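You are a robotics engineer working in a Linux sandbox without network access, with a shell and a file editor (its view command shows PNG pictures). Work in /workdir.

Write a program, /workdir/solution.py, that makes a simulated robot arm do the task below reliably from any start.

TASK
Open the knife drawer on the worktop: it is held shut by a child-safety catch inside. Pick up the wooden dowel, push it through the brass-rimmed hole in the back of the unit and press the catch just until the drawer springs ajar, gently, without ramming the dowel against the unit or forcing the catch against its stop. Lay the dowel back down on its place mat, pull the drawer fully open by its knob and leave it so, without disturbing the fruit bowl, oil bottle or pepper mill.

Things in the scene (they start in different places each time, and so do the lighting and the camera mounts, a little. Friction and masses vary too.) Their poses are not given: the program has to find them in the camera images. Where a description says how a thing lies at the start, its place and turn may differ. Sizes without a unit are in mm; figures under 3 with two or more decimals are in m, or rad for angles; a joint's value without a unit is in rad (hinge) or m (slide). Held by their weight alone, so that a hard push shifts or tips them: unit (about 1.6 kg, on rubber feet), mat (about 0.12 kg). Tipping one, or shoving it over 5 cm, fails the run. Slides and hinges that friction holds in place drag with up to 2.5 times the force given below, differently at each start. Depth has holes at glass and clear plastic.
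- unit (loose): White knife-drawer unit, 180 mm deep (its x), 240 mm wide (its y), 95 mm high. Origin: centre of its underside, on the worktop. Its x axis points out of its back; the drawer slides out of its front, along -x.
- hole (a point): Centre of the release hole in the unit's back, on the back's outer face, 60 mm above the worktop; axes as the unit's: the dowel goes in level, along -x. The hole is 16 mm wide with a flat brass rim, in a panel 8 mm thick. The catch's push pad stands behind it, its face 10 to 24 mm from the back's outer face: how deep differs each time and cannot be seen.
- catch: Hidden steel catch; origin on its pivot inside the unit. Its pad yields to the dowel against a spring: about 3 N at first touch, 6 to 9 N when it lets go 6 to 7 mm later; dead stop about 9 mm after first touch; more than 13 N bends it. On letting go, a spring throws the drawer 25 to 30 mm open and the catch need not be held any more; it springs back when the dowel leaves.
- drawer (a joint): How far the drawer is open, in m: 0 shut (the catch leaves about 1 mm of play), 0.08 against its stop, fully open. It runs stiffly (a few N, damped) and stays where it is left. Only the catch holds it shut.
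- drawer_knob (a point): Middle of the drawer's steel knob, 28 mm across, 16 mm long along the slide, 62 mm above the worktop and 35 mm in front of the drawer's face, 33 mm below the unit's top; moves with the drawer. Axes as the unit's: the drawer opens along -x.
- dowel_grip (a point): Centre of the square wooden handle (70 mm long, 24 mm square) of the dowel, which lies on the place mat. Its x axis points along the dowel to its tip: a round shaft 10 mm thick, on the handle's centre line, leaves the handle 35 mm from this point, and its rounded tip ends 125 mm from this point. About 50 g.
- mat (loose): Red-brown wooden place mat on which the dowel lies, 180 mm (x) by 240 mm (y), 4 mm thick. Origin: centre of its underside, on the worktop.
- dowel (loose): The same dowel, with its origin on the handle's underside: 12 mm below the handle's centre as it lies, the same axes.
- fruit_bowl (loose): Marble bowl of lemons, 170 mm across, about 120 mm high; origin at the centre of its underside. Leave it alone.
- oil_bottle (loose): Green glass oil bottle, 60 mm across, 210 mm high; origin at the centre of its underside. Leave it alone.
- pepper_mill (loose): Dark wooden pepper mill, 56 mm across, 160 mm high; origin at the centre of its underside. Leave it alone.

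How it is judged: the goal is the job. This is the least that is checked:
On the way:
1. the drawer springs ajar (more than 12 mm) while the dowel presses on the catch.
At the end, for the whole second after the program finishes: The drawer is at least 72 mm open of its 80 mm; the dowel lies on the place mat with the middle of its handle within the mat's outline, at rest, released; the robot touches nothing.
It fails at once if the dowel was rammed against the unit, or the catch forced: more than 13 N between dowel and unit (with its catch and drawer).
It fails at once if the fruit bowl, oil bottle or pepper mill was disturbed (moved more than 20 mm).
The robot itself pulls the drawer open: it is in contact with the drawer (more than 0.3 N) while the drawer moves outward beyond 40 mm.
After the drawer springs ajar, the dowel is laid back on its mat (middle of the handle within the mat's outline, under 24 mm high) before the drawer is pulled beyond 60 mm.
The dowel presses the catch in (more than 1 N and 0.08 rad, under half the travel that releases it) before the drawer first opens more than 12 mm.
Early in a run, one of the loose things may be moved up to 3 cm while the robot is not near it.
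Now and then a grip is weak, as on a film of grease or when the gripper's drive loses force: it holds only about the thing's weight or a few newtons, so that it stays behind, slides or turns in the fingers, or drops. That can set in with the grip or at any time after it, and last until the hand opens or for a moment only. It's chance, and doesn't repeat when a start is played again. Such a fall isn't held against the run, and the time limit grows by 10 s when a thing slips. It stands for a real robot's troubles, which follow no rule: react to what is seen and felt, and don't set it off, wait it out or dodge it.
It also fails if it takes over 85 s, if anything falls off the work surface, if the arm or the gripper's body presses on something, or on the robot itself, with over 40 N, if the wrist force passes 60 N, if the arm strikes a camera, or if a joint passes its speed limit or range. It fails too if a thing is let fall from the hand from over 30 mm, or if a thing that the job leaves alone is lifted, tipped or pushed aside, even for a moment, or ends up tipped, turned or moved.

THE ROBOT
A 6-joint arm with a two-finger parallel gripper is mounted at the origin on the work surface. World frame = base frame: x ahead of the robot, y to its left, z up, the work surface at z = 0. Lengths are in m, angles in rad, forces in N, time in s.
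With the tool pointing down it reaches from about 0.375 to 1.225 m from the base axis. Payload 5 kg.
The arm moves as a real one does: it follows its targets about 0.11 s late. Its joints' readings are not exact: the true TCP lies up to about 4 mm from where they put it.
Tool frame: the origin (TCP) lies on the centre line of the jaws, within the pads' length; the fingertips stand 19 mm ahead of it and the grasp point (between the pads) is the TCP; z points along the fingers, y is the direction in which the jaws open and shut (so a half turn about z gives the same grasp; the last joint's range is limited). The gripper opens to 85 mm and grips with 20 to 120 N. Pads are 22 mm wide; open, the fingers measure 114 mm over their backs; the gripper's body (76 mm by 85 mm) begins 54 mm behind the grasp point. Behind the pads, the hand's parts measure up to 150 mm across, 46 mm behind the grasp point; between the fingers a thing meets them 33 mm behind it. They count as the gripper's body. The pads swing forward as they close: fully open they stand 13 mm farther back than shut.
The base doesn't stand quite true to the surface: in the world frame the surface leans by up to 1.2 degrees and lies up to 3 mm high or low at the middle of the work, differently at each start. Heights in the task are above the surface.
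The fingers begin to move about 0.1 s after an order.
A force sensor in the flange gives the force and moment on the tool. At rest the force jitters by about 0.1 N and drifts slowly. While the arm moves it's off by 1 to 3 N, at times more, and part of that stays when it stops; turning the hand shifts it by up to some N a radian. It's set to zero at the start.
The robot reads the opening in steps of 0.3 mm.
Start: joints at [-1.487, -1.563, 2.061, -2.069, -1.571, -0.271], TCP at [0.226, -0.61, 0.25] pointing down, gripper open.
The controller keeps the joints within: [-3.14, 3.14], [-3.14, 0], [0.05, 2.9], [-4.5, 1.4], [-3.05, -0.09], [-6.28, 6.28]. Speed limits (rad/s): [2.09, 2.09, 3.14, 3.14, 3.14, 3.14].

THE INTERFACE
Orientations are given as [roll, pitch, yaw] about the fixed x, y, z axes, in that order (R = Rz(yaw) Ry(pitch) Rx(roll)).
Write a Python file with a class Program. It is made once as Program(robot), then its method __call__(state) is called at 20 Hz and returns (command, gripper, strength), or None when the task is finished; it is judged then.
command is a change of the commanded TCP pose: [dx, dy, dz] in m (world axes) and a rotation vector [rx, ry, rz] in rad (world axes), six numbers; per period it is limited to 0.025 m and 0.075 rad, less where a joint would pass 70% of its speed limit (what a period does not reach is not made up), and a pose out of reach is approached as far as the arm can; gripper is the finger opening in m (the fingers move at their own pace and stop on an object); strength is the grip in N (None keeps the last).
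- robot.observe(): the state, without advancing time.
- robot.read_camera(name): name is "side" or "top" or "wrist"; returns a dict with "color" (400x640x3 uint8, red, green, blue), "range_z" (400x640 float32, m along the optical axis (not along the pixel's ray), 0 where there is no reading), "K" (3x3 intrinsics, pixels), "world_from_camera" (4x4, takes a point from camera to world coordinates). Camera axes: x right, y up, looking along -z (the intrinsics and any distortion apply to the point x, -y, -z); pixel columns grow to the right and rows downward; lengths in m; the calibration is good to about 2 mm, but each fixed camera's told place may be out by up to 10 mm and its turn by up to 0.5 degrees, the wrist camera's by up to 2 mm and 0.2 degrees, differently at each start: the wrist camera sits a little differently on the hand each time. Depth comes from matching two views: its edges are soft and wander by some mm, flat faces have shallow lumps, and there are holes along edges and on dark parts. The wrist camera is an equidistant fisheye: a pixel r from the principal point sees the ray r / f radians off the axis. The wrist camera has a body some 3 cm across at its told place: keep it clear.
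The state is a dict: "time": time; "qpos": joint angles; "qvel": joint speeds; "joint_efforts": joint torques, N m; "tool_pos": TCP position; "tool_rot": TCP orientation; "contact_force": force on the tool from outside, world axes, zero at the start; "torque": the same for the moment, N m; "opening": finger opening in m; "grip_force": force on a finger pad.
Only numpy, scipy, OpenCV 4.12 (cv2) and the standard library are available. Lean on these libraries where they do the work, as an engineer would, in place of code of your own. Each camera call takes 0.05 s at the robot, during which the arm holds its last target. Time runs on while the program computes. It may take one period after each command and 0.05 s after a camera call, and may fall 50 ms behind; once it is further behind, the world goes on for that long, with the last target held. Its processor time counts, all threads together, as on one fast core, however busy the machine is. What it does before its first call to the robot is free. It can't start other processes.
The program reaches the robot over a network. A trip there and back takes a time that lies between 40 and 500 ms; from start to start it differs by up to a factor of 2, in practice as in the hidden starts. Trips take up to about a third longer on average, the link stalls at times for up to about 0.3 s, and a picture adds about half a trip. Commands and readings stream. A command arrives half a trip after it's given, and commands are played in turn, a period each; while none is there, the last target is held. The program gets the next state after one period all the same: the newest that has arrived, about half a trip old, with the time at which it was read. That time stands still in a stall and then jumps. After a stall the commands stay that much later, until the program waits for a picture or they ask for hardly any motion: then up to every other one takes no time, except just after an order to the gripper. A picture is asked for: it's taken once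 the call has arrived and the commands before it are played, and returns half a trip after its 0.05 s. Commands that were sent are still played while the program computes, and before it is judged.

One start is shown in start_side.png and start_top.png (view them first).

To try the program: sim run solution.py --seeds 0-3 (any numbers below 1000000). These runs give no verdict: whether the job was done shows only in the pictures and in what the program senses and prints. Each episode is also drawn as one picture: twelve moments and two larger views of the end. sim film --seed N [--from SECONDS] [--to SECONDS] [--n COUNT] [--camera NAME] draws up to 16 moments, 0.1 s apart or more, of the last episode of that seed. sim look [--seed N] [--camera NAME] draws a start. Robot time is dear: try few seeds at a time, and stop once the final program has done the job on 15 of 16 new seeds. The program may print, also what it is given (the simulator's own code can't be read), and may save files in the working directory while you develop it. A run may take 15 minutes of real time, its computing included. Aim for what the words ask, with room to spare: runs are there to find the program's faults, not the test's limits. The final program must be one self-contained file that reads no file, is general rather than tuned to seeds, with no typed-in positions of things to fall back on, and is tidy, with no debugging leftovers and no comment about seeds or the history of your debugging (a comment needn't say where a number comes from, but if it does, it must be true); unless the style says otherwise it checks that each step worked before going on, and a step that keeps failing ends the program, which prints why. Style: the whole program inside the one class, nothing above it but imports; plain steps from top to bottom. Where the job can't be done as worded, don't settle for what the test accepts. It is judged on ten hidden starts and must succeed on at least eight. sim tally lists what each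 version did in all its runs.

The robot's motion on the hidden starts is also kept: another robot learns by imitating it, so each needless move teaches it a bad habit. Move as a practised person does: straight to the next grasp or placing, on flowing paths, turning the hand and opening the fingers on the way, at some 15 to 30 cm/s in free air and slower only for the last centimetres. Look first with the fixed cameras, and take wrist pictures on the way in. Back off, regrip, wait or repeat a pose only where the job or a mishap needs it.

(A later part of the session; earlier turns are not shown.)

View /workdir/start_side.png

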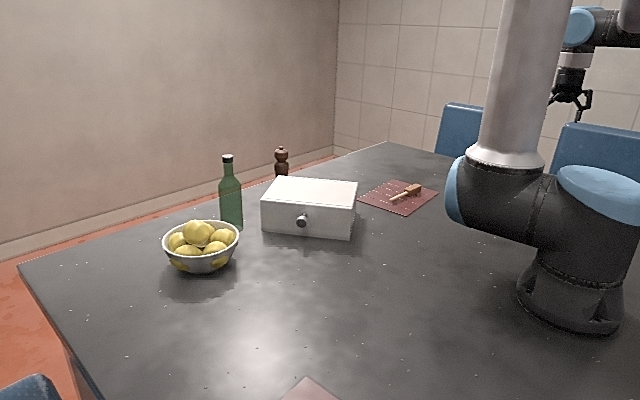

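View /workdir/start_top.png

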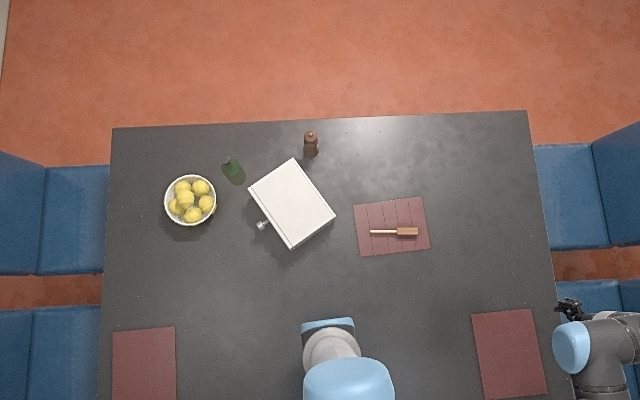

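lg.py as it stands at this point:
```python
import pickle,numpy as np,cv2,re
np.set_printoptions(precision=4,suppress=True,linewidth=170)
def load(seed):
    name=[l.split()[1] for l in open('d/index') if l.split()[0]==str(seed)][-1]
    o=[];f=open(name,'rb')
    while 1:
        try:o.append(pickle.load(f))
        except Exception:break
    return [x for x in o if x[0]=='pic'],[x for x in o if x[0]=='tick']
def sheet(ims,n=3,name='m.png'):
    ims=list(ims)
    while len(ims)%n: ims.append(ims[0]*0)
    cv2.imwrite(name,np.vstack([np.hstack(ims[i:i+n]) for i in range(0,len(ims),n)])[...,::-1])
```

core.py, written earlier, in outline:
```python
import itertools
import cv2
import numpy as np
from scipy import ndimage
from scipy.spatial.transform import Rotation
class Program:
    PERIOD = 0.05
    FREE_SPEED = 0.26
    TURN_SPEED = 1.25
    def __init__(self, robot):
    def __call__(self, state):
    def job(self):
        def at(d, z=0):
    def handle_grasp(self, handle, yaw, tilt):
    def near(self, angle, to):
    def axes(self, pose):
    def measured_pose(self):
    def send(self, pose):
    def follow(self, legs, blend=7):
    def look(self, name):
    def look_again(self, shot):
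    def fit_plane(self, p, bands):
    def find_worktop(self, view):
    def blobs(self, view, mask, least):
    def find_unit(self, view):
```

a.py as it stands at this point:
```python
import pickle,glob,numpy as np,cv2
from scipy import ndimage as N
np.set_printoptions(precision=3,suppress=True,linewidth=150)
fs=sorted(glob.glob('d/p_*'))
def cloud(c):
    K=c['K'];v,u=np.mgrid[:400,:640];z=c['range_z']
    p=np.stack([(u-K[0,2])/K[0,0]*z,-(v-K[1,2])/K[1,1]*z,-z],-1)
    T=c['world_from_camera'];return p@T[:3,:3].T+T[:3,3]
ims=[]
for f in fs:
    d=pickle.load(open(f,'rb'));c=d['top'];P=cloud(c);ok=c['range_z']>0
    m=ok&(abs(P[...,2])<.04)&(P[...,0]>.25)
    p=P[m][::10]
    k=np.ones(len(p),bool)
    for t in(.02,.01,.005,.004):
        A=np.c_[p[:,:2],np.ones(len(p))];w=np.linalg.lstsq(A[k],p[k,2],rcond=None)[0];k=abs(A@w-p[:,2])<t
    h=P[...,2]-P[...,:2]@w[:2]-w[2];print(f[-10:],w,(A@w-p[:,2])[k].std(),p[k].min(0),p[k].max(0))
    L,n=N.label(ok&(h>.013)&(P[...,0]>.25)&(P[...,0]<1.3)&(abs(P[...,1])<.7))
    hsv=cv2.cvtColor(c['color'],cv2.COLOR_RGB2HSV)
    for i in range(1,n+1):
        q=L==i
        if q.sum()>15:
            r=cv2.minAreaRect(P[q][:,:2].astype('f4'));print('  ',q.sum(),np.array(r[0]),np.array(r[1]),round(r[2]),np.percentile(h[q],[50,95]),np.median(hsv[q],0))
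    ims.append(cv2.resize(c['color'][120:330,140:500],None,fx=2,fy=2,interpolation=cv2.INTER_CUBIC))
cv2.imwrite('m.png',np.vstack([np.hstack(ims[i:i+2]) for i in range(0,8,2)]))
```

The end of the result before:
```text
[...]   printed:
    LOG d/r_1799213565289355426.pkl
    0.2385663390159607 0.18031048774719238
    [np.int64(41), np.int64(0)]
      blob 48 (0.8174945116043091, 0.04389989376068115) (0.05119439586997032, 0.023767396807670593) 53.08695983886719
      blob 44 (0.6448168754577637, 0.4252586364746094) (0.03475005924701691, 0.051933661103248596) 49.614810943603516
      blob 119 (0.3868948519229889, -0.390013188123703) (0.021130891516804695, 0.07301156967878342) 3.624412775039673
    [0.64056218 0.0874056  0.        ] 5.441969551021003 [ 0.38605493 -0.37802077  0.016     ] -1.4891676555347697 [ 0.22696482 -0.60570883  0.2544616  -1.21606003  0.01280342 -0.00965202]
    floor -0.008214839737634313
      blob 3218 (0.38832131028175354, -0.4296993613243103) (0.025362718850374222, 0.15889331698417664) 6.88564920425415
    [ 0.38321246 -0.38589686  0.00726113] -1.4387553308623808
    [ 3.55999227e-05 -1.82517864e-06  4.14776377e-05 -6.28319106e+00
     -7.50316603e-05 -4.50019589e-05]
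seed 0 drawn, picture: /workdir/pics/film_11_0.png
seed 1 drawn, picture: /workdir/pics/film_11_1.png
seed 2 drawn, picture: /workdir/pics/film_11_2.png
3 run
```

```bash
cd /workdir; python3 -c "
from lg import *
ims=[]
for s in range(3):
    p,t=load(s);ims+=[x[2]['color'] for x in p if x[1]=='wrist'][:5]+[p[-2][2]['color']]
sheet(ims,3)
"
```

View /workdir/m.png

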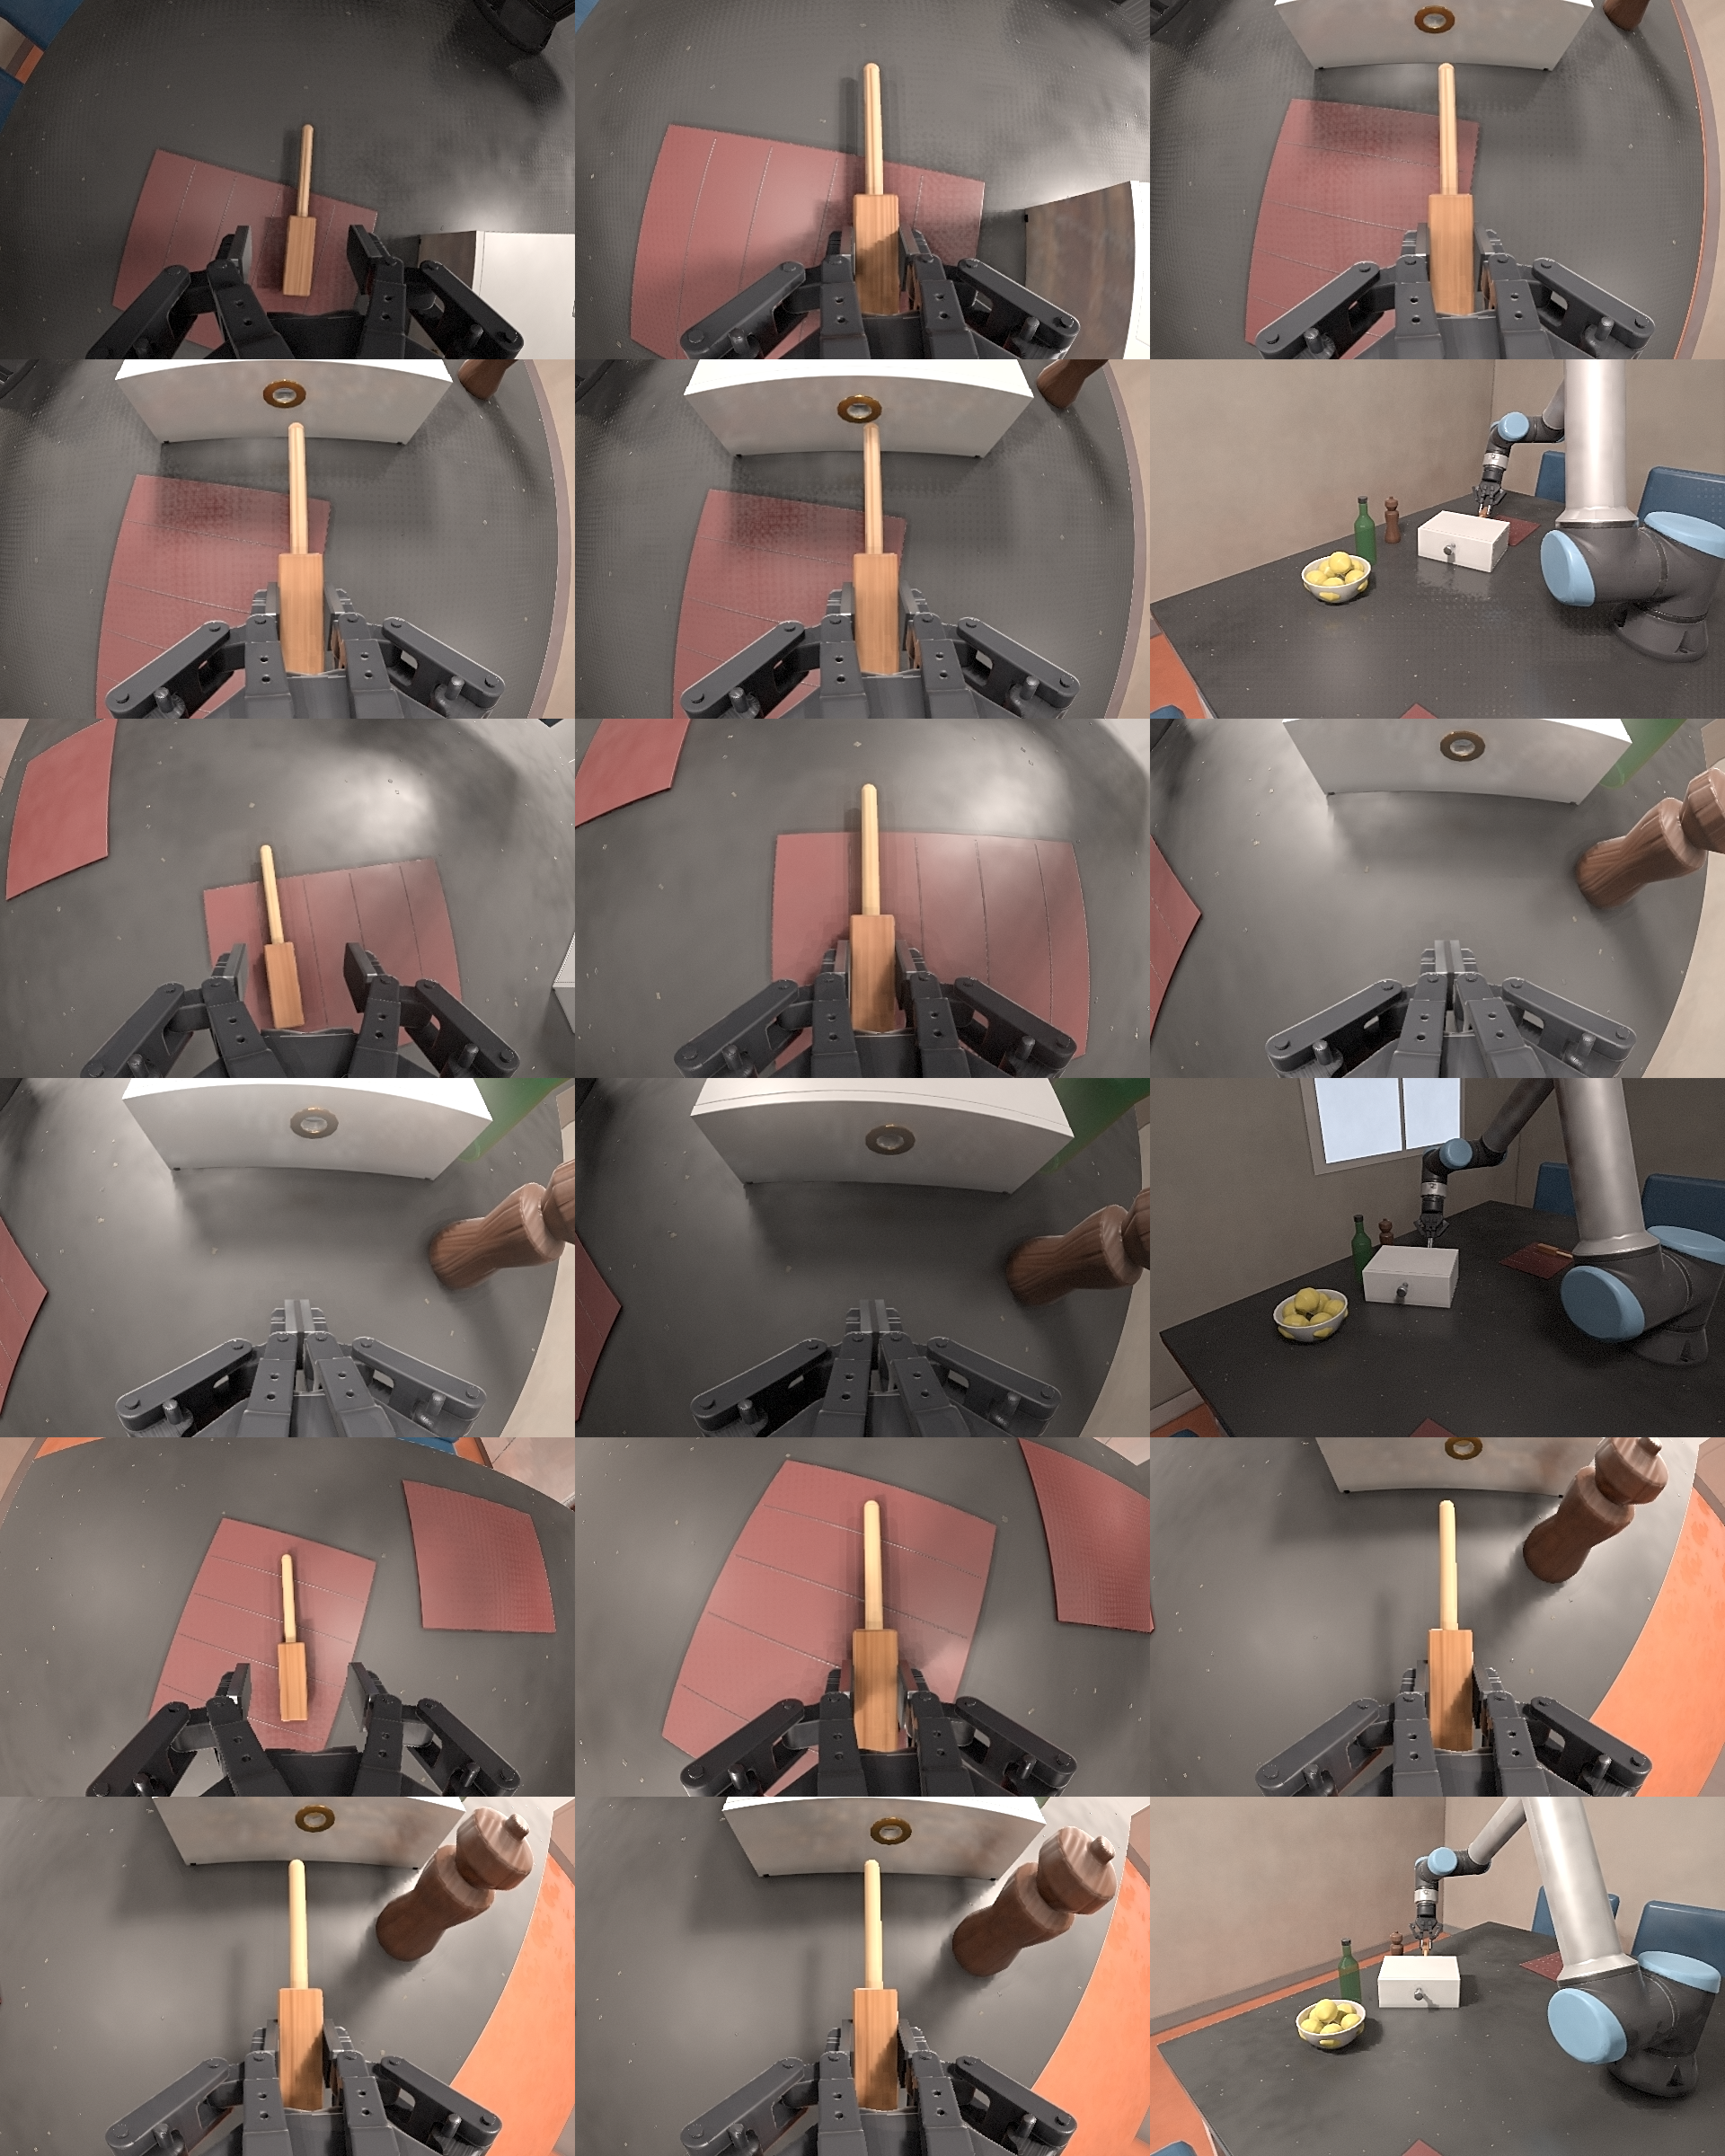

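```bash
cd /workdir; cat > a.py <<'E'
from lg import *
from core import Program
ims=[]
for s in range(3):
    p,t=load(s)
    for x in (p[3],p[5]):
        c=x[2];z=c['range_z'][:230,250:410];h=cv2.applyColorMap(np.clip((z-.12)/.14*255,0,255).astype('uint8'),cv2.COLORMAP_TURBO)[...,::-1].copy();h[z==0]=0
        ims+=[cv2.resize(a,None,fx=3,fy=3,interpolation=0) for a in (c['color'][:230,250:410],h)]
sheet(ims,4)
for s in (0,1):
  p,t=load(s)
  for x in t[::2]:
    st=x[1];print('%.3f'%st['time'],x[3][:3] ,(x[3]-x[4])[:3]*1e3,st['contact_force'].round(2),round(st['opening'],4),round(st['grip_force'],1),x[5][1:])
E
python3 a.py
```

View /workdir/m.png

```text
0.000 [ 0.225  -0.6061  0.2491] [ 0.2942  0.3523 -0.1261] [0. 0. 0.] 0.0854 0.0 ['follow']
0.217 [ 0.2293 -0.6009  0.2472] [ 4.5764  5.5094 -1.9752] [-0.13  0.05  0.02] 0.0854 0.0 ['follow']
0.267 [ 0.2411 -0.5869  0.2422] [16.2113 19.469  -6.9811] [-0.25 -0.71 -0.02] 0.0854 0.0 ['follow']
0.408 [ 0.2569 -0.568   0.2354] [ 28.8421  34.6129 -12.3894] [-1.54 -1.35  0.55] 0.0685 0.0 ['follow']
0.508 [ 0.2729 -0.5487  0.2285] [ 38.3182  46.2251 -16.5679] [-1.64 -1.32  0.1 ] 0.0555 0.0 ['follow']
0.608 [ 0.289  -0.5295  0.2216] [ 41.4254  50.0668 -17.8891] [-0.86 -0.65  0.24] 0.0549 0.0 ['follow']
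0.717 [ 0.3051 -0.5102  0.2147] [ 40.6164  49.0705 -17.4952] [ 0.23 -1.95 -0.55] 0.0549 0.0 ['follow']
0.817 [ 0.3211 -0.491   0.2078] [ 40.6557  49.1119 -17.5069] [ 0.06 -1.68  0.01] 0.0549 0.0 ['follow']
0.917 [ 0.3372 -0.4717  0.201 ] [ 40.645   49.0982 -17.4962] [ 2.72 -2.47 -2.73] 0.0549 0.0 ['follow']
1.008 [ 0.3533 -0.4525  0.1941] [ 41.9806  50.6854 -18.0543] [ 4.64 -1.65 -1.9 ] 0.0549 0.0 ['follow']
1.108 [ 0.3693 -0.4333  0.1872] [ 41.9756  50.6599 -18.0329] [ 4.7  -2.14 -1.72] 0.0549 0.0 ['follow']
1.208 [ 0.3854 -0.414   0.1803] [ 41.9863  50.6505 -18.0229] [ 6.23 -1.92 -2.28] 0.0549 0.0 ['follow']
1.317 [ 0.4015 -0.3948  0.1734] [ 40.6281  49.0961 -17.5095] [ 3.72 -4.25 -2.76] 0.0549 0.0 ['follow']
1.417 [ 0.4175 -0.3755  0.1665] [ 40.6833  49.015  -17.3843] [ 5.28 -4.8  -3.58] 0.0549 0.0 ['follow']
1.517 [ 0.4336 -0.3563  0.1596] [ 40.715   48.9977 -17.3997] [ 7.1  -4.26 -2.67] 0.0549 0.0 ['follow']
1.617 [ 0.4497 -0.337   0.1527] [ 40.7185  49.0187 -17.4299] [ 6.23 -5.42 -1.59] 0.0549 0.0 ['follow']
1.717 [ 0.4658 -0.3178  0.1458] [ 40.7274  49.0232 -17.4292] [ 7.89 -5.26 -2.96] 0.0549 0.0 ['follow']
1.817 [ 0.4818 -0.2986  0.139 ] [ 40.7259  49.0413 -17.4357] [ 6.85 -7.69 -4.17] 0.0549 0.0 ['follow']
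1.908 [ 0.4979 -0.2793  0.1321] [ 42.0487  50.6604 -18.0208] [ 8.03 -9.59 -2.92] 0.0549 0.0 ['follow']
2.008 [ 0.5137 -0.2604  0.1253] [ 41.7621  50.3649 -17.9022] [  8.19 -10.47  -3.08] 0.0549 0.0 ['follow']
2.117 [ 0.5257 -0.246   0.1202] [ 36.3038  43.8963 -15.5848] [  6.26 -11.02  -2.21] 0.0549 0.0 ['follow']
2.208 [ 0.5303 -0.2405  0.1182] [ 26.2679  31.9102 -11.2958] [  5.   -11.35  -3.68] 0.0549 0.0 ['follow']
2.317 [ 0.5307 -0.24    0.118 ] [11.5447 14.2692 -4.9949] [ 7.68 -9.8  -2.71] 0.0549 0.0 ['follow']
2.600 [ 0.5307 -0.2398  0.116 ] [ 0.0898  0.3443 -1.9848] [  6.85 -12.86  -4.09] 0.0549 0.0 ['follow']
2.692 [ 0.5307 -0.239   0.1061] [ -0.0013   1.0379 -11.8813] [  6.94 -12.79  -4.2 ] 0.0549 0.0 ['follow']
2.800 [ 0.5308 -0.2375  0.0881] [ -0.0812   2.3784 -27.7912] [  7.46 -12.83  -3.63] 0.0549 0.0 ['follow']
2.892 [ 0.5308 -0.236   0.069 ] [ -0.2133   3.4321 -39.4907] [  6.99 -14.01  -2.09] 0.0549 0.0 ['follow']
2.992 [ 0.5309 -0.2349  0.0541] [ -0.2347   3.1445 -38.9639] [  6.67 -14.37  -3.19] 0.0549 0.0 ['follow']
3.100 [ 0.5309 -0.2346  0.0448] [ -0.0783   1.7477 -28.4206] [  7.87 -11.67  -3.67] 0.0549 0.0 ['follow']
3.192 [ 0.5309 -0.2346  0.0377] [  0.0801   0.6646 -21.1343] [  6.76 -14.01  -4.25] 0.0549 0.0 ['follow']
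3.300 [ 0.5309 -0.2346  0.0308] [  0.1143   0.108  -16.2863] [  6.91 -13.55  -4.69] 0.0549 0.0 ['follow']
3.392 [ 0.5309 -0.2346  0.0256] [  0.0455   0.0104 -14.2273] [  6.41 -13.5   -3.52] 0.0549 0.0 ['follow']
3.500 [ 0.5309 -0.2346  0.0237] [ 0.0077 -0.0129 -8.672 ] [  7.19 -12.6   -4.48] 0.0549 0.0 ['follow']
3.600 [ 0.5309 -0.2346  0.0235] [ 0.0749 -0.0424 -3.4402] [  6.24 -13.09  -5.11] 0.0549 0.0 ['follow']
3.700 [ 0.5309 -0.2346  0.0235] [ 0.103  -0.0542 -0.7732] [  6.69 -13.29  -4.25] 0.0549 0.0 []
3.800 [ 0.5309 -0.2346  0.0235] [ 0.0564 -0.0241 -0.0984] [  6.81 -13.28  -4.17] 0.0549 0.0 []
3.892 [ 0.5309 -0.2346  0.0235] [ 0.0115 -0.0073 -0.0026] [  6.73 -13.18  -4.36] 0.0454 0.0 []
3.992 [ 0.5309 -0.2346  0.0235] [-0.0006  0.0026 -0.0054] [  6.89 -12.91  -4.11] 0.0305 0.0 []
4.092 [ 0.5309 -0.2346  0.0235] [-0.2083  0.1525 -0.2145] [  6.75 -13.1   -1.94] 0.0226 59.0 []
4.200 [ 0.5309 -0.2346  0.0235] [-0.1995  0.1551 -0.208 ] [  7.23 -12.96  -0.42] 0.0226 59.1 []
4.292 [ 0.5309 -0.2346  0.0235] [-0.2017  0.1417 -0.2044] [  7.03 -12.95  -0.76] 0.0226 59.1 []
4.400 [ 0.5309 -0.2346  0.0235] [-0.1984  0.1475 -0.2034] [  7.05 -12.94  -0.26] 0.0226 59.1 []
4.500 [ 0.5309 -0.2346  0.0235] [-0.2041  0.1461 -0.2049] [  7.53 -13.02  -0.41] 0.0226 59.1 []
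4.592 [ 0.5309 -0.2346  0.0235] [-0.2038  0.1528 -0.2073] [  7.57 -12.88  -0.68] 0.0226 59.1 []
4.850 [ 0.5309 -0.2346  0.0255] [-0.2088  0.1433  1.7726] [  7.36 -13.35  -0.72] 0.0226 59.1 ['follow']
4.950 [ 0.5309 -0.2346  0.0355] [-0.1549  0.1154 11.7261] [  7.13 -13.01  -4.63] 0.0226 58.7 ['follow']
5.050 [ 0.5309 -0.2346  0.0535] [ 0.167  -0.0811 27.8823] [  6.63 -13.46  -5.98] 0.0226 58.7 ['follow']
5.158 [ 0.5309 -0.2346  0.0735] [ 0.3169 -0.1178 38.4384] [  5.23 -14.14  -7.44] 0.0226 58.7 ['follow']
5.250 [ 0.5309 -0.2346  0.0935] [ 0.1933 -0.0865 44.6854] [  6.59 -15.46  -5.54] 0.0226 58.7 ['follow']
5.358 [ 0.5309 -0.2346  0.1135] [-0.0085  0.012  44.1705] [  6.72 -12.95  -4.68] 0.0226 58.7 ['follow']
5.458 [ 0.5318 -0.2349  0.1315] [ 0.7914 -0.1689 42.2635] [  5.81 -13.7   -4.93] 0.0226 58.7 ['follow']
5.558 [ 0.5362 -0.236   0.1414] [ 5.1903 -1.3196 32.2667] [  6.93 -12.97  -3.74] 0.0226 58.7 ['follow']
5.658 [ 0.5443 -0.2381  0.1432] [12.286  -3.1856 16.1623] [  6.74 -12.45  -3.85] 0.0226 58.7 ['follow']
5.750 [ 0.5533 -0.2404  0.143 ] [17.786  -4.6951  5.2175] [  6.12 -13.95  -3.48] 0.0226 58.7 ['follow']
5.858 [ 0.5623 -0.2427  0.1428] [19.1922 -5.0839  0.514 ] [  5.88 -14.99  -4.48] 0.0226 58.7 ['follow']
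5.958 [ 0.5712 -0.245   0.1426] [19.641  -5.1386 -0.2472] [  6.18 -15.12  -4.3 ] 0.0226 58.7 ['follow']
6.050 [ 0.5802 -0.2472  0.1424] [20.4957 -5.3197 -0.3252] [  4.68 -16.4   -4.47] 0.0226 58.7 ['follow']
6.142 [ 0.5892 -0.2495  0.1422] [21.2887 -5.5059 -0.3885] [  3.11 -16.78  -4.34] 0.0226 58.7 ['follow']
6.250 [ 0.5981 -0.2518  0.142 ] [20.5677 -5.314  -0.3116] [  1.73 -18.4   -4.41] 0.0226 58.7 ['follow']
6.358 [ 0.6071 -0.2541  0.1418] [19.8453 -5.136  -0.2727] [  1.67 -19.08  -4.94] 0.0226 58.7 ['follow']
6.450 [ 0.6161 -0.2564  0.1416] [20.5958 -5.3338 -0.2873] [  0.63 -18.5   -5.25] 0.0226 58.7 ['follow']
6.558 [ 0.625  -0.2587  0.1414] [19.8445 -5.1353 -0.2548] [ -2.5  -21.44  -5.32] 0.0226 58.7 ['follow']
6.650 [ 0.6339 -0.261   0.1411] [20.5166 -5.3134 -0.4421] [ -0.34 -20.06  -5.32] 0.0226 58.7 ['follow']
6.758 [ 0.6413 -0.2629  0.1373] [18.1619 -4.7094 -3.951 ] [ -3.03 -20.15  -4.31] 0.0226 58.7 ['follow']
6.858 [ 0.6448 -0.2638  0.1251] [ 12.8263  -3.297  -15.7022] [ -3.35 -20.1   -3.2 ] 0.0226 58.7 ['follow']
6.958 [ 0.6453 -0.2639  0.1063] [  5.8533  -1.3461 -31.0812] [ -5.35 -20.    -3.07] 0.0226 58.7 ['follow']
7.050 [ 0.6453 -0.2639  0.0874] [  1.8183  -0.208  -40.6363] [ -4.89 -20.34  -2.45] 0.0226 58.7 ['follow']
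7.158 [ 0.6453 -0.2639  0.075 ] [  0.2015   0.1958 -35.0148] [ -4.41 -17.58  -2.06] 0.0226 58.7 ['follow']
7.250 [ 0.6453 -0.2639  0.0712] [  0.0693   0.0782 -21.9242] [ -5.66 -18.74  -6.26] 0.0226 58.7 ['follow']
7.358 [ 0.6453 -0.2637  0.071 ] [ 0.1818  0.0275 -7.2369] [ -4.77 -19.16  -5.33] 0.0226 58.7 ['follow']
7.600 [ 0.6445 -0.2612  0.071 ] [-0.7259  2.6827 -0.0052] [ -4.95 -19.05  -4.52] 0.0226 58.7 ['follow']
7.700 [ 0.6425 -0.2543  0.071 ] [-2.7123  9.2529  0.0307] [ -4.9  -19.26  -4.57] 0.0226 58.7 ['follow']
7.800 [ 0.6405 -0.2475  0.071 ] [-4.0528 13.8548  0.0228] [ -4.41 -19.25  -4.68] 0.0226 58.7 ['follow']
7.900 [ 0.6398 -0.2449  0.071 ] [-3.1259 10.6761  0.0353] [ -5.08 -18.74  -4.42] 0.0226 58.7 ['follow']
8.008 [ 0.6397 -0.2447  0.071 ] [-1.1532  4.0144  0.0517] [ -5.59 -19.35  -4.88] 0.0226 58.7 ['follow']
8.242 [ 0.6394 -0.2438  0.071 ] [-0.2737  0.9896  0.0245] [ -5.11 -19.38  -4.5 ] 0.0226 58.7 ['follow']
8.358 [ 0.6381 -0.2391  0.071 ] [-1.5943  5.5012  0.0225] [ -5.05 -20.1   -4.77] 0.0226 58.7 ['follow']
8.458 [ 0.6363 -0.2331  0.071 ] [-3.0404 10.4169  0.0252] [ -4.99 -19.89  -4.62] 0.0226 58.7 ['follow']
8.550 [ 0.6356 -0.2305  0.071 ] [-2.7345  9.3717  0.0271] [ -5.   -19.97  -5.2 ] 0.0226 58.7 ['follow']
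8.658 [ 0.6355 -0.2303  0.071 ] [-1.1307  3.9277  0.0436] [ -5.29 -20.27  -5.66] 0.0226 58.7 ['follow']
9.183 [ 0.6355 -0.2303  0.071 ] [ 0.0237 -0.0092  0.0288] [ -5.28 -19.52  -4.81] 0.0226 58.7 []
9.275 [ 0.6355 -0.2303  0.071 ] [ 0.0239 -0.0093  0.0269] [ -5.02 -19.21  -4.66] 0.0226 58.7 []
9.375 [ 0.6355 -0.2303  0.071 ] [ 0.02   -0.0098  0.0226] [ -4.82 -19.38  -4.82] 0.0226 58.7 []
9.450 [ 0.6355 -0.2303  0.071 ] [ 0.0244 -0.0143  0.0353] [ -4.98 -19.48  -5.09] 0.0226 58.7 []
9.583 [ 0.6355 -0.2303  0.071 ] [ 0.0222 -0.0041  0.0273] [ -5.07 -19.6   -4.91] 0.0226 58.7 []
0.000 [ 0.2206 -0.6078  0.2548] [ 0.1794  0.3487 -0.1424] [0. 0. 0.] 0.0854 0.0 ['follow']
0.192 [ 0.2232 -0.6027  0.2527] [ 2.7884  5.437  -2.2209] [ 0.03 -0.07 -0.12] 0.0854 0.0 ['follow']
0.292 [ 0.2304 -0.5888  0.247 ] [ 9.3658 18.3142 -7.5041] [-0.31 -1.18  0.42] 0.0789 0.0 ['follow']
0.392 [ 0.24   -0.5701  0.2393] [ 15.7362  30.8448 -12.6109] [-1.8  -2.2   1.69] 0.065 0.0 ['follow']
0.492 [ 0.2498 -0.551   0.2316] [ 18.4528  36.2777 -14.8055] [-1.85 -0.92  1.79] 0.0552 0.0 ['follow']
0.592 [ 0.2596 -0.532   0.2238] [ 19.0049  37.3529 -15.1924] [-1.88 -0.19  0.59] 0.0549 0.0 ['follow']
0.692 [ 0.2694 -0.5129  0.216 ] [ 19.0544  37.4451 -15.2289] [-2.53 -0.28 -0.87] 0.0549 0.0 ['follow']
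0.792 [ 0.2792 -0.4939  0.2082] [ 19.0368  37.403  -15.1979] [-3.56 -0.55  0.86] 0.0549 0.0 ['follow']
0.892 [ 0.289  -0.4748  0.2004] [ 19.1897  37.6131 -15.2478] [-4.12 -1.11  0.92] 0.0549 0.0 ['follow']
0.983 [ 0.2988 -0.4558  0.1927] [ 20.4767  40.1842 -16.3174] [-4.06 -1.23  1.29] 0.0549 0.0 ['follow']
1.092 [ 0.3086 -0.4367  0.1849] [ 19.799   38.8392 -15.7491] [-7.08  0.65  1.84] 0.0549 0.0 ['follow']
1.192 [ 0.3184 -0.4177  0.1771] [ 19.8136  38.8312 -15.7227] [-6.71 -0.06  0.53] 0.0549 0.0 ['follow']
1.292 [ 0.3282 -0.3986  0.1693] [ 19.8057  38.8329 -15.6587] [-6.61  0.26  3.6 ] 0.0549 0.0 ['follow']
1.392 [ 0.338  -0.3796  0.1615] [ 19.8184  38.8008 -15.6693] [-5.39  1.49  1.54] 0.0549 0.0 ['follow']
1.467 [ 0.3478 -0.3605  0.1537] [ 22.2558  43.5761 -17.6233] [-6.32  2.54  0.63] 0.0549 0.0 ['follow']
1.592 [ 0.3576 -0.3415  0.146 ] [ 19.7842  38.8433 -15.6739] [-8.95  4.05  0.98] 0.0549 0.0 ['follow']
1.692 [ 0.3674 -0.3224  0.1382] [ 19.7545  38.8986 -15.6743] [-8.38  1.73  1.94] 0.0549 0.0 ['follow']
1.792 [ 0.3772 -0.3034  0.1304] [ 19.7101  38.9374 -15.6598] [-9.85  4.22  3.32] 0.0549 0.0 ['follow']
1.892 [ 0.3862 -0.2859  0.1233] [ 18.8909  37.4047 -15.0213] [-8.49  3.09  4.19] 0.0549 0.0 ['follow']
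1.992 [ 0.3915 -0.2755  0.119 ] [ 14.527   28.9081 -11.5316] [-8.22  4.18  2.27] 0.0549 0.0 ['follow']
2.092 [ 0.3928 -0.2731  0.118 ] [ 7.3646 14.8063 -5.79  ] [-6.52  4.81  1.62] 0.0549 0.0 ['follow']
2.192 [ 0.3929 -0.2731  0.1177] [ 2.3212  4.5484 -2.1006] [-6.44  6.12  1.72] 0.0549 0.0 ['follow']
2.417 [ 0.3939 -0.2744  0.1125] [ 1.0509 -1.2753 -5.4399] [-7.97  4.42  2.9 ] 0.0549 0.0 ['follow']
2.517 [ 0.3965 -0.278   0.0986] [  3.3989  -4.6584 -18.3461] [-8.62  4.62  4.02] 0.0549 0.0 ['follow']
2.617 [ 0.3996 -0.2824  0.0811] [  5.3296  -7.3586 -30.2002] [-7.42  4.98  5.74] 0.0549 0.0 ['follow']
2.717 [ 0.4014 -0.2848  0.0681] [  4.6189  -6.3705 -30.258 ] [-7.51  3.44  4.28] 0.0549 0.0 ['follow']
2.817 [ 0.4018 -0.2853  0.0599] [  2.3416  -3.2273 -22.4362] [-8.39  3.58  3.97] 0.0549 0.0 ['follow']
2.917 [ 0.4018 -0.2853  0.0529] [  0.7716  -1.0708 -16.535 ] [-8.1   3.76  2.28] 0.0549 0.0 ['follow']
3.017 [ 0.4018 -0.2853  0.0463] [  0.1855  -0.2864 -14.3178] [-7.41  4.12  2.64] 0.0549 0.0 ['follow']
3.117 [ 0.4018 -0.2853  0.0419] [  0.0406  -0.0777 -11.3985] [-6.96  3.78  3.15] 0.0549 0.0 ['follow']
3.217 [ 0.4018 -0.2853  0.0406] [ 0.0487 -0.0235 -6.3503] [-7.04  4.29  2.54] 0.0549 0.0 ['follow']
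3.317 [ 0.4018 -0.2853  0.0405] [ 0.0981 -0.0634 -2.1075] [-7.97  4.23  2.43] 0.0549 0.0 []
3.408 [ 0.4018 -0.2853  0.0405] [ 0.0925 -0.0637 -0.4608] [-7.43  3.87  3.22] 0.0549 0.0 []
3.517 [ 0.4018 -0.2853  0.0405] [ 0.0395 -0.0321 -0.0374] [-7.91  4.21  2.95] 0.0492 0.0 []
3.617 [ 0.4018 -0.2853  0.0405] [ 0.0096 -0.0078 -0.0009] [-7.5   4.43  2.91] 0.0343 0.0 []
3.717 [ 0.4018 -0.2853  0.0405] [-0.1849  0.2008 -0.2219] [-6.01  3.85  6.93] 0.0226 59.2 []
3.817 [ 0.4018 -0.2853  0.0405] [-0.1748  0.1907 -0.1971] [-6.3   4.38  7.27] 0.0226 59.2 []
3.917 [ 0.4018 -0.2853  0.0405] [-0.1644  0.1991 -0.1879] [-6.88  4.79  6.97] 0.0226 59.2 []
4.008 [ 0.4018 -0.2853  0.0405] [-0.0297  0.0283 -0.0321] [-7.59  4.6   2.95] 0.0239 4.1 []
4.117 [ 0.4018 -0.2853  0.0405] [-0.0217  0.03   -0.0261] [-7.65  4.33  3.3 ] 0.0239 2.9 []
4.217 [ 0.4018 -0.2853  0.0405] [-0.0214  0.0237 -0.0209] [-7.72  4.01  3.29] 0.0239 2.9 []
4.317 [ 0.4018 -0.2853  0.0408] [-0.0175  0.0207  0.3472] [-7.53  4.17  3.28] 0.0239 2.9 ['follow']
4.542 [ 0.4018 -0.2853  0.0462] [-0.0158  0.0196  5.6899] [-7.85  4.23  2.39] 0.0239 2.9 ['follow']
4.642 [ 0.4018 -0.2853  0.0608] [ 0.088  -0.083  19.1583] [-7.3   3.83  1.94] 0.0239 2.7 ['follow']
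4.742 [ 0.4018 -0.2853  0.0805] [ 0.2031 -0.2279 32.2424] [-6.63  4.04  0.82] 0.0239 2.1 ['follow']
4.833 [ 0.4018 -0.2853  0.1005] [ 0.1779 -0.1727 39.3398] [-7.6   4.32  1.79] 0.0218 0.0 ['follow']
4.942 [ 0.4018 -0.2853  0.1205] [-0.0181  0.0295 39.1012] [-7.32  3.86  2.46] 0.0044 0.0 ['follow']
5.042 [ 0.4022 -0.285   0.1401] [ 0.2567  0.419  38.8559] [-8.64  4.35  2.57] 0.0 0.0 ['follow']
5.133 [ 0.4074 -0.2805  0.1544] [ 5.503   4.9483 34.8485] [-6.73  4.16  2.66] 0.0 0.0 ['follow']
5.242 [ 0.4219 -0.2681  0.1589] [18.6361 16.2742 18.9126] [-8.28  4.67  1.89] 0.0 0.0 ['follow']
5.342 [ 0.4413 -0.2515  0.158 ] [31.5803 27.5111  5.0603] [-9.69  2.2   3.65] 0.0 0.0 ['follow']
5.433 [ 0.461  -0.2347  0.1568] [39.4808 34.279  -0.7924] [-8.36  3.05  1.9 ] 0.0 0.0 ['follow']
5.542 [ 0.4807 -0.2178  0.1555] [39.7961 34.487  -2.2971] [-6.69  3.87  4.11] 0.0 0.0 ['follow']
5.642 [ 0.5005 -0.2009  0.1543] [40.1226 34.7066 -2.4828] [-6.65  4.93  1.93] 0.0 0.0 ['follow']
5.733 [ 0.5202 -0.184   0.1531] [41.8259 36.1347 -2.5953] [-9.01  6.36  2.53] 0.0 0.0 ['follow']
5.842 [ 0.5399 -0.1671  0.1518] [40.1994 34.7262 -2.4951] [-7.74  4.87  2.85] 0.0 0.0 ['follow']
5.933 [ 0.5597 -0.1502  0.1506] [41.8556 36.1157 -2.5925] [-8.18  4.99  2.16] 0.0 0.0 ['follow']
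6.042 [ 0.5794 -0.1334  0.1494] [40.2112 34.7034 -2.4987] [-8.24  4.23  3.61] 0.0 0.0 ['follow']
6.133 [ 0.5991 -0.1165  0.1481] [41.8685 36.1051 -2.5905] [-7.29  6.53  2.31] 0.0 0.0 ['follow']
6.242 [ 0.6189 -0.0996  0.1469] [40.1939 34.7194 -2.4903] [-8.74  7.15  3.91] 0.0 0.0 ['follow']
6.342 [ 0.6386 -0.0827  0.1457] [40.2174 34.7032 -2.4957] [-9.92  6.14  1.41] 0.0 0.0 ['follow']
6.442 [ 0.6583 -0.0658  0.1444] [40.2176 34.6959 -2.5477] [-7.28  6.79  2.6 ] 0.0 0.0 ['follow']
6.533 [ 0.6781 -0.0489  0.1432] [41.8613 36.0931 -2.6046] [-8.14  6.97  2.5 ] 0.0 0.0 ['follow']
6.642 [ 0.6967 -0.033   0.1409] [39.1342 33.7628 -3.5153] [-8.92  5.97  2.77] 0.0 0.0 ['follow']
6.742 [ 0.7091 -0.0224  0.1327] [ 31.8557  27.5542 -10.4316] [-8.03  5.38  4.29] 0.0 0.0 ['follow']
6.833 [ 0.7129 -0.0191  0.1163] [ 18.9983  16.6331 -24.3625] [-7.85  8.43  0.79] 0.0 0.0 ['follow']
6.942 [ 0.7131 -0.019   0.0966] [  5.7548   5.3619 -35.2004] [-7.5   9.19  4.54] 0.0 0.0 ['follow']
7.042 [ 0.7131 -0.019   0.0802] [  0.9883   1.1926 -36.2121] [-6.6   8.66  3.19] 0.0 0.0 ['follow']
7.133 [ 0.7131 -0.019   0.0723] [  0.1208   0.2387 -27.0151] [-8.27  9.29  3.94] 0.0 0.0 ['follow']
7.233 [ 0.7131 -0.019   0.071 ] [  0.1767  -0.0167 -12.0836] [-7.59  6.9   0.83] 0.0 0.0 ['follow']
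7.467 [ 0.7125 -0.0181  0.071 ] [-0.3786  0.7987 -0.1623] [-7.6   7.38  3.46] 0.0 0.0 ['follow']
7.558 [ 0.7099 -0.0139  0.071 ] [-3.0926  4.979  -0.006 ] [-7.72  7.3   3.06] 0.0 0.0 ['follow']
7.667 [ 0.7056 -0.0071  0.071 ] [-6.5049 10.3813 -0.0006] [-7.29  6.02  2.89] 0.0 0.0 ['follow']
7.767 [ 0.703  -0.0029  0.071 ] [-6.4368 10.2449 -0.001 ] [-7.15  6.36  3.62] 0.0 0.0 ['follow']
7.858 [ 0.7025 -0.002   0.071 ] [-3.5327  5.6345  0.0162] [-7.86  7.72  2.26] 0.0 0.0 ['follow']
7.967 [ 0.7024 -0.0019  0.071 ] [-0.9432  1.5333  0.0093] [-6.89  7.67  2.92] 0.0 0.0 ['follow']
8.175 [0.7009 0.0004 0.071 ] [-1.5307  2.4468 -0.0139] [-7.29  7.51  3.09] 0.0 0.0 ['follow']
8.283 [0.6976 0.0058 0.071 ] [-4.5705  7.2795 -0.0113] [-7.48  7.14  2.94] 0.0 0.0 ['follow']
8.375 [0.695  0.0099 0.071 ] [-5.6715  9.0211 -0.0161] [-7.39  6.77  3.68] 0.0 0.0 ['follow']
8.475 [0.6945 0.0107 0.071 ] [-3.274   5.2106 -0.0007] [-7.17  7.63  1.95] 0.0 0.0 ['follow']
8.917 [0.6945 0.0107 0.071 ] [-0.0066  0.0006 -0.0106] [-7.71  7.49  2.57] 0.0 0.0 []
9.025 [0.6945 0.0107 0.071 ] [ 0.0056 -0.0072  0.0032] [-7.35  7.4   2.66] 0.0 0.0 []
9.125 [0.6945 0.0107 0.071 ] [-0.0013  0.0032 -0.0015] [-7.87  7.65  2.58] 0.0 0.0 []
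9.225 [0.6945 0.0107 0.071 ] [ 0.0007  0.0044 -0.0042] [-7.3   7.47  2.66] 0.0 0.0 []
9.325 [0.6945 0.0107 0.071 ] [-0.0049 -0.0027 -0.0054] [-7.68  7.36  2.82] 0.0 0.0 []
```

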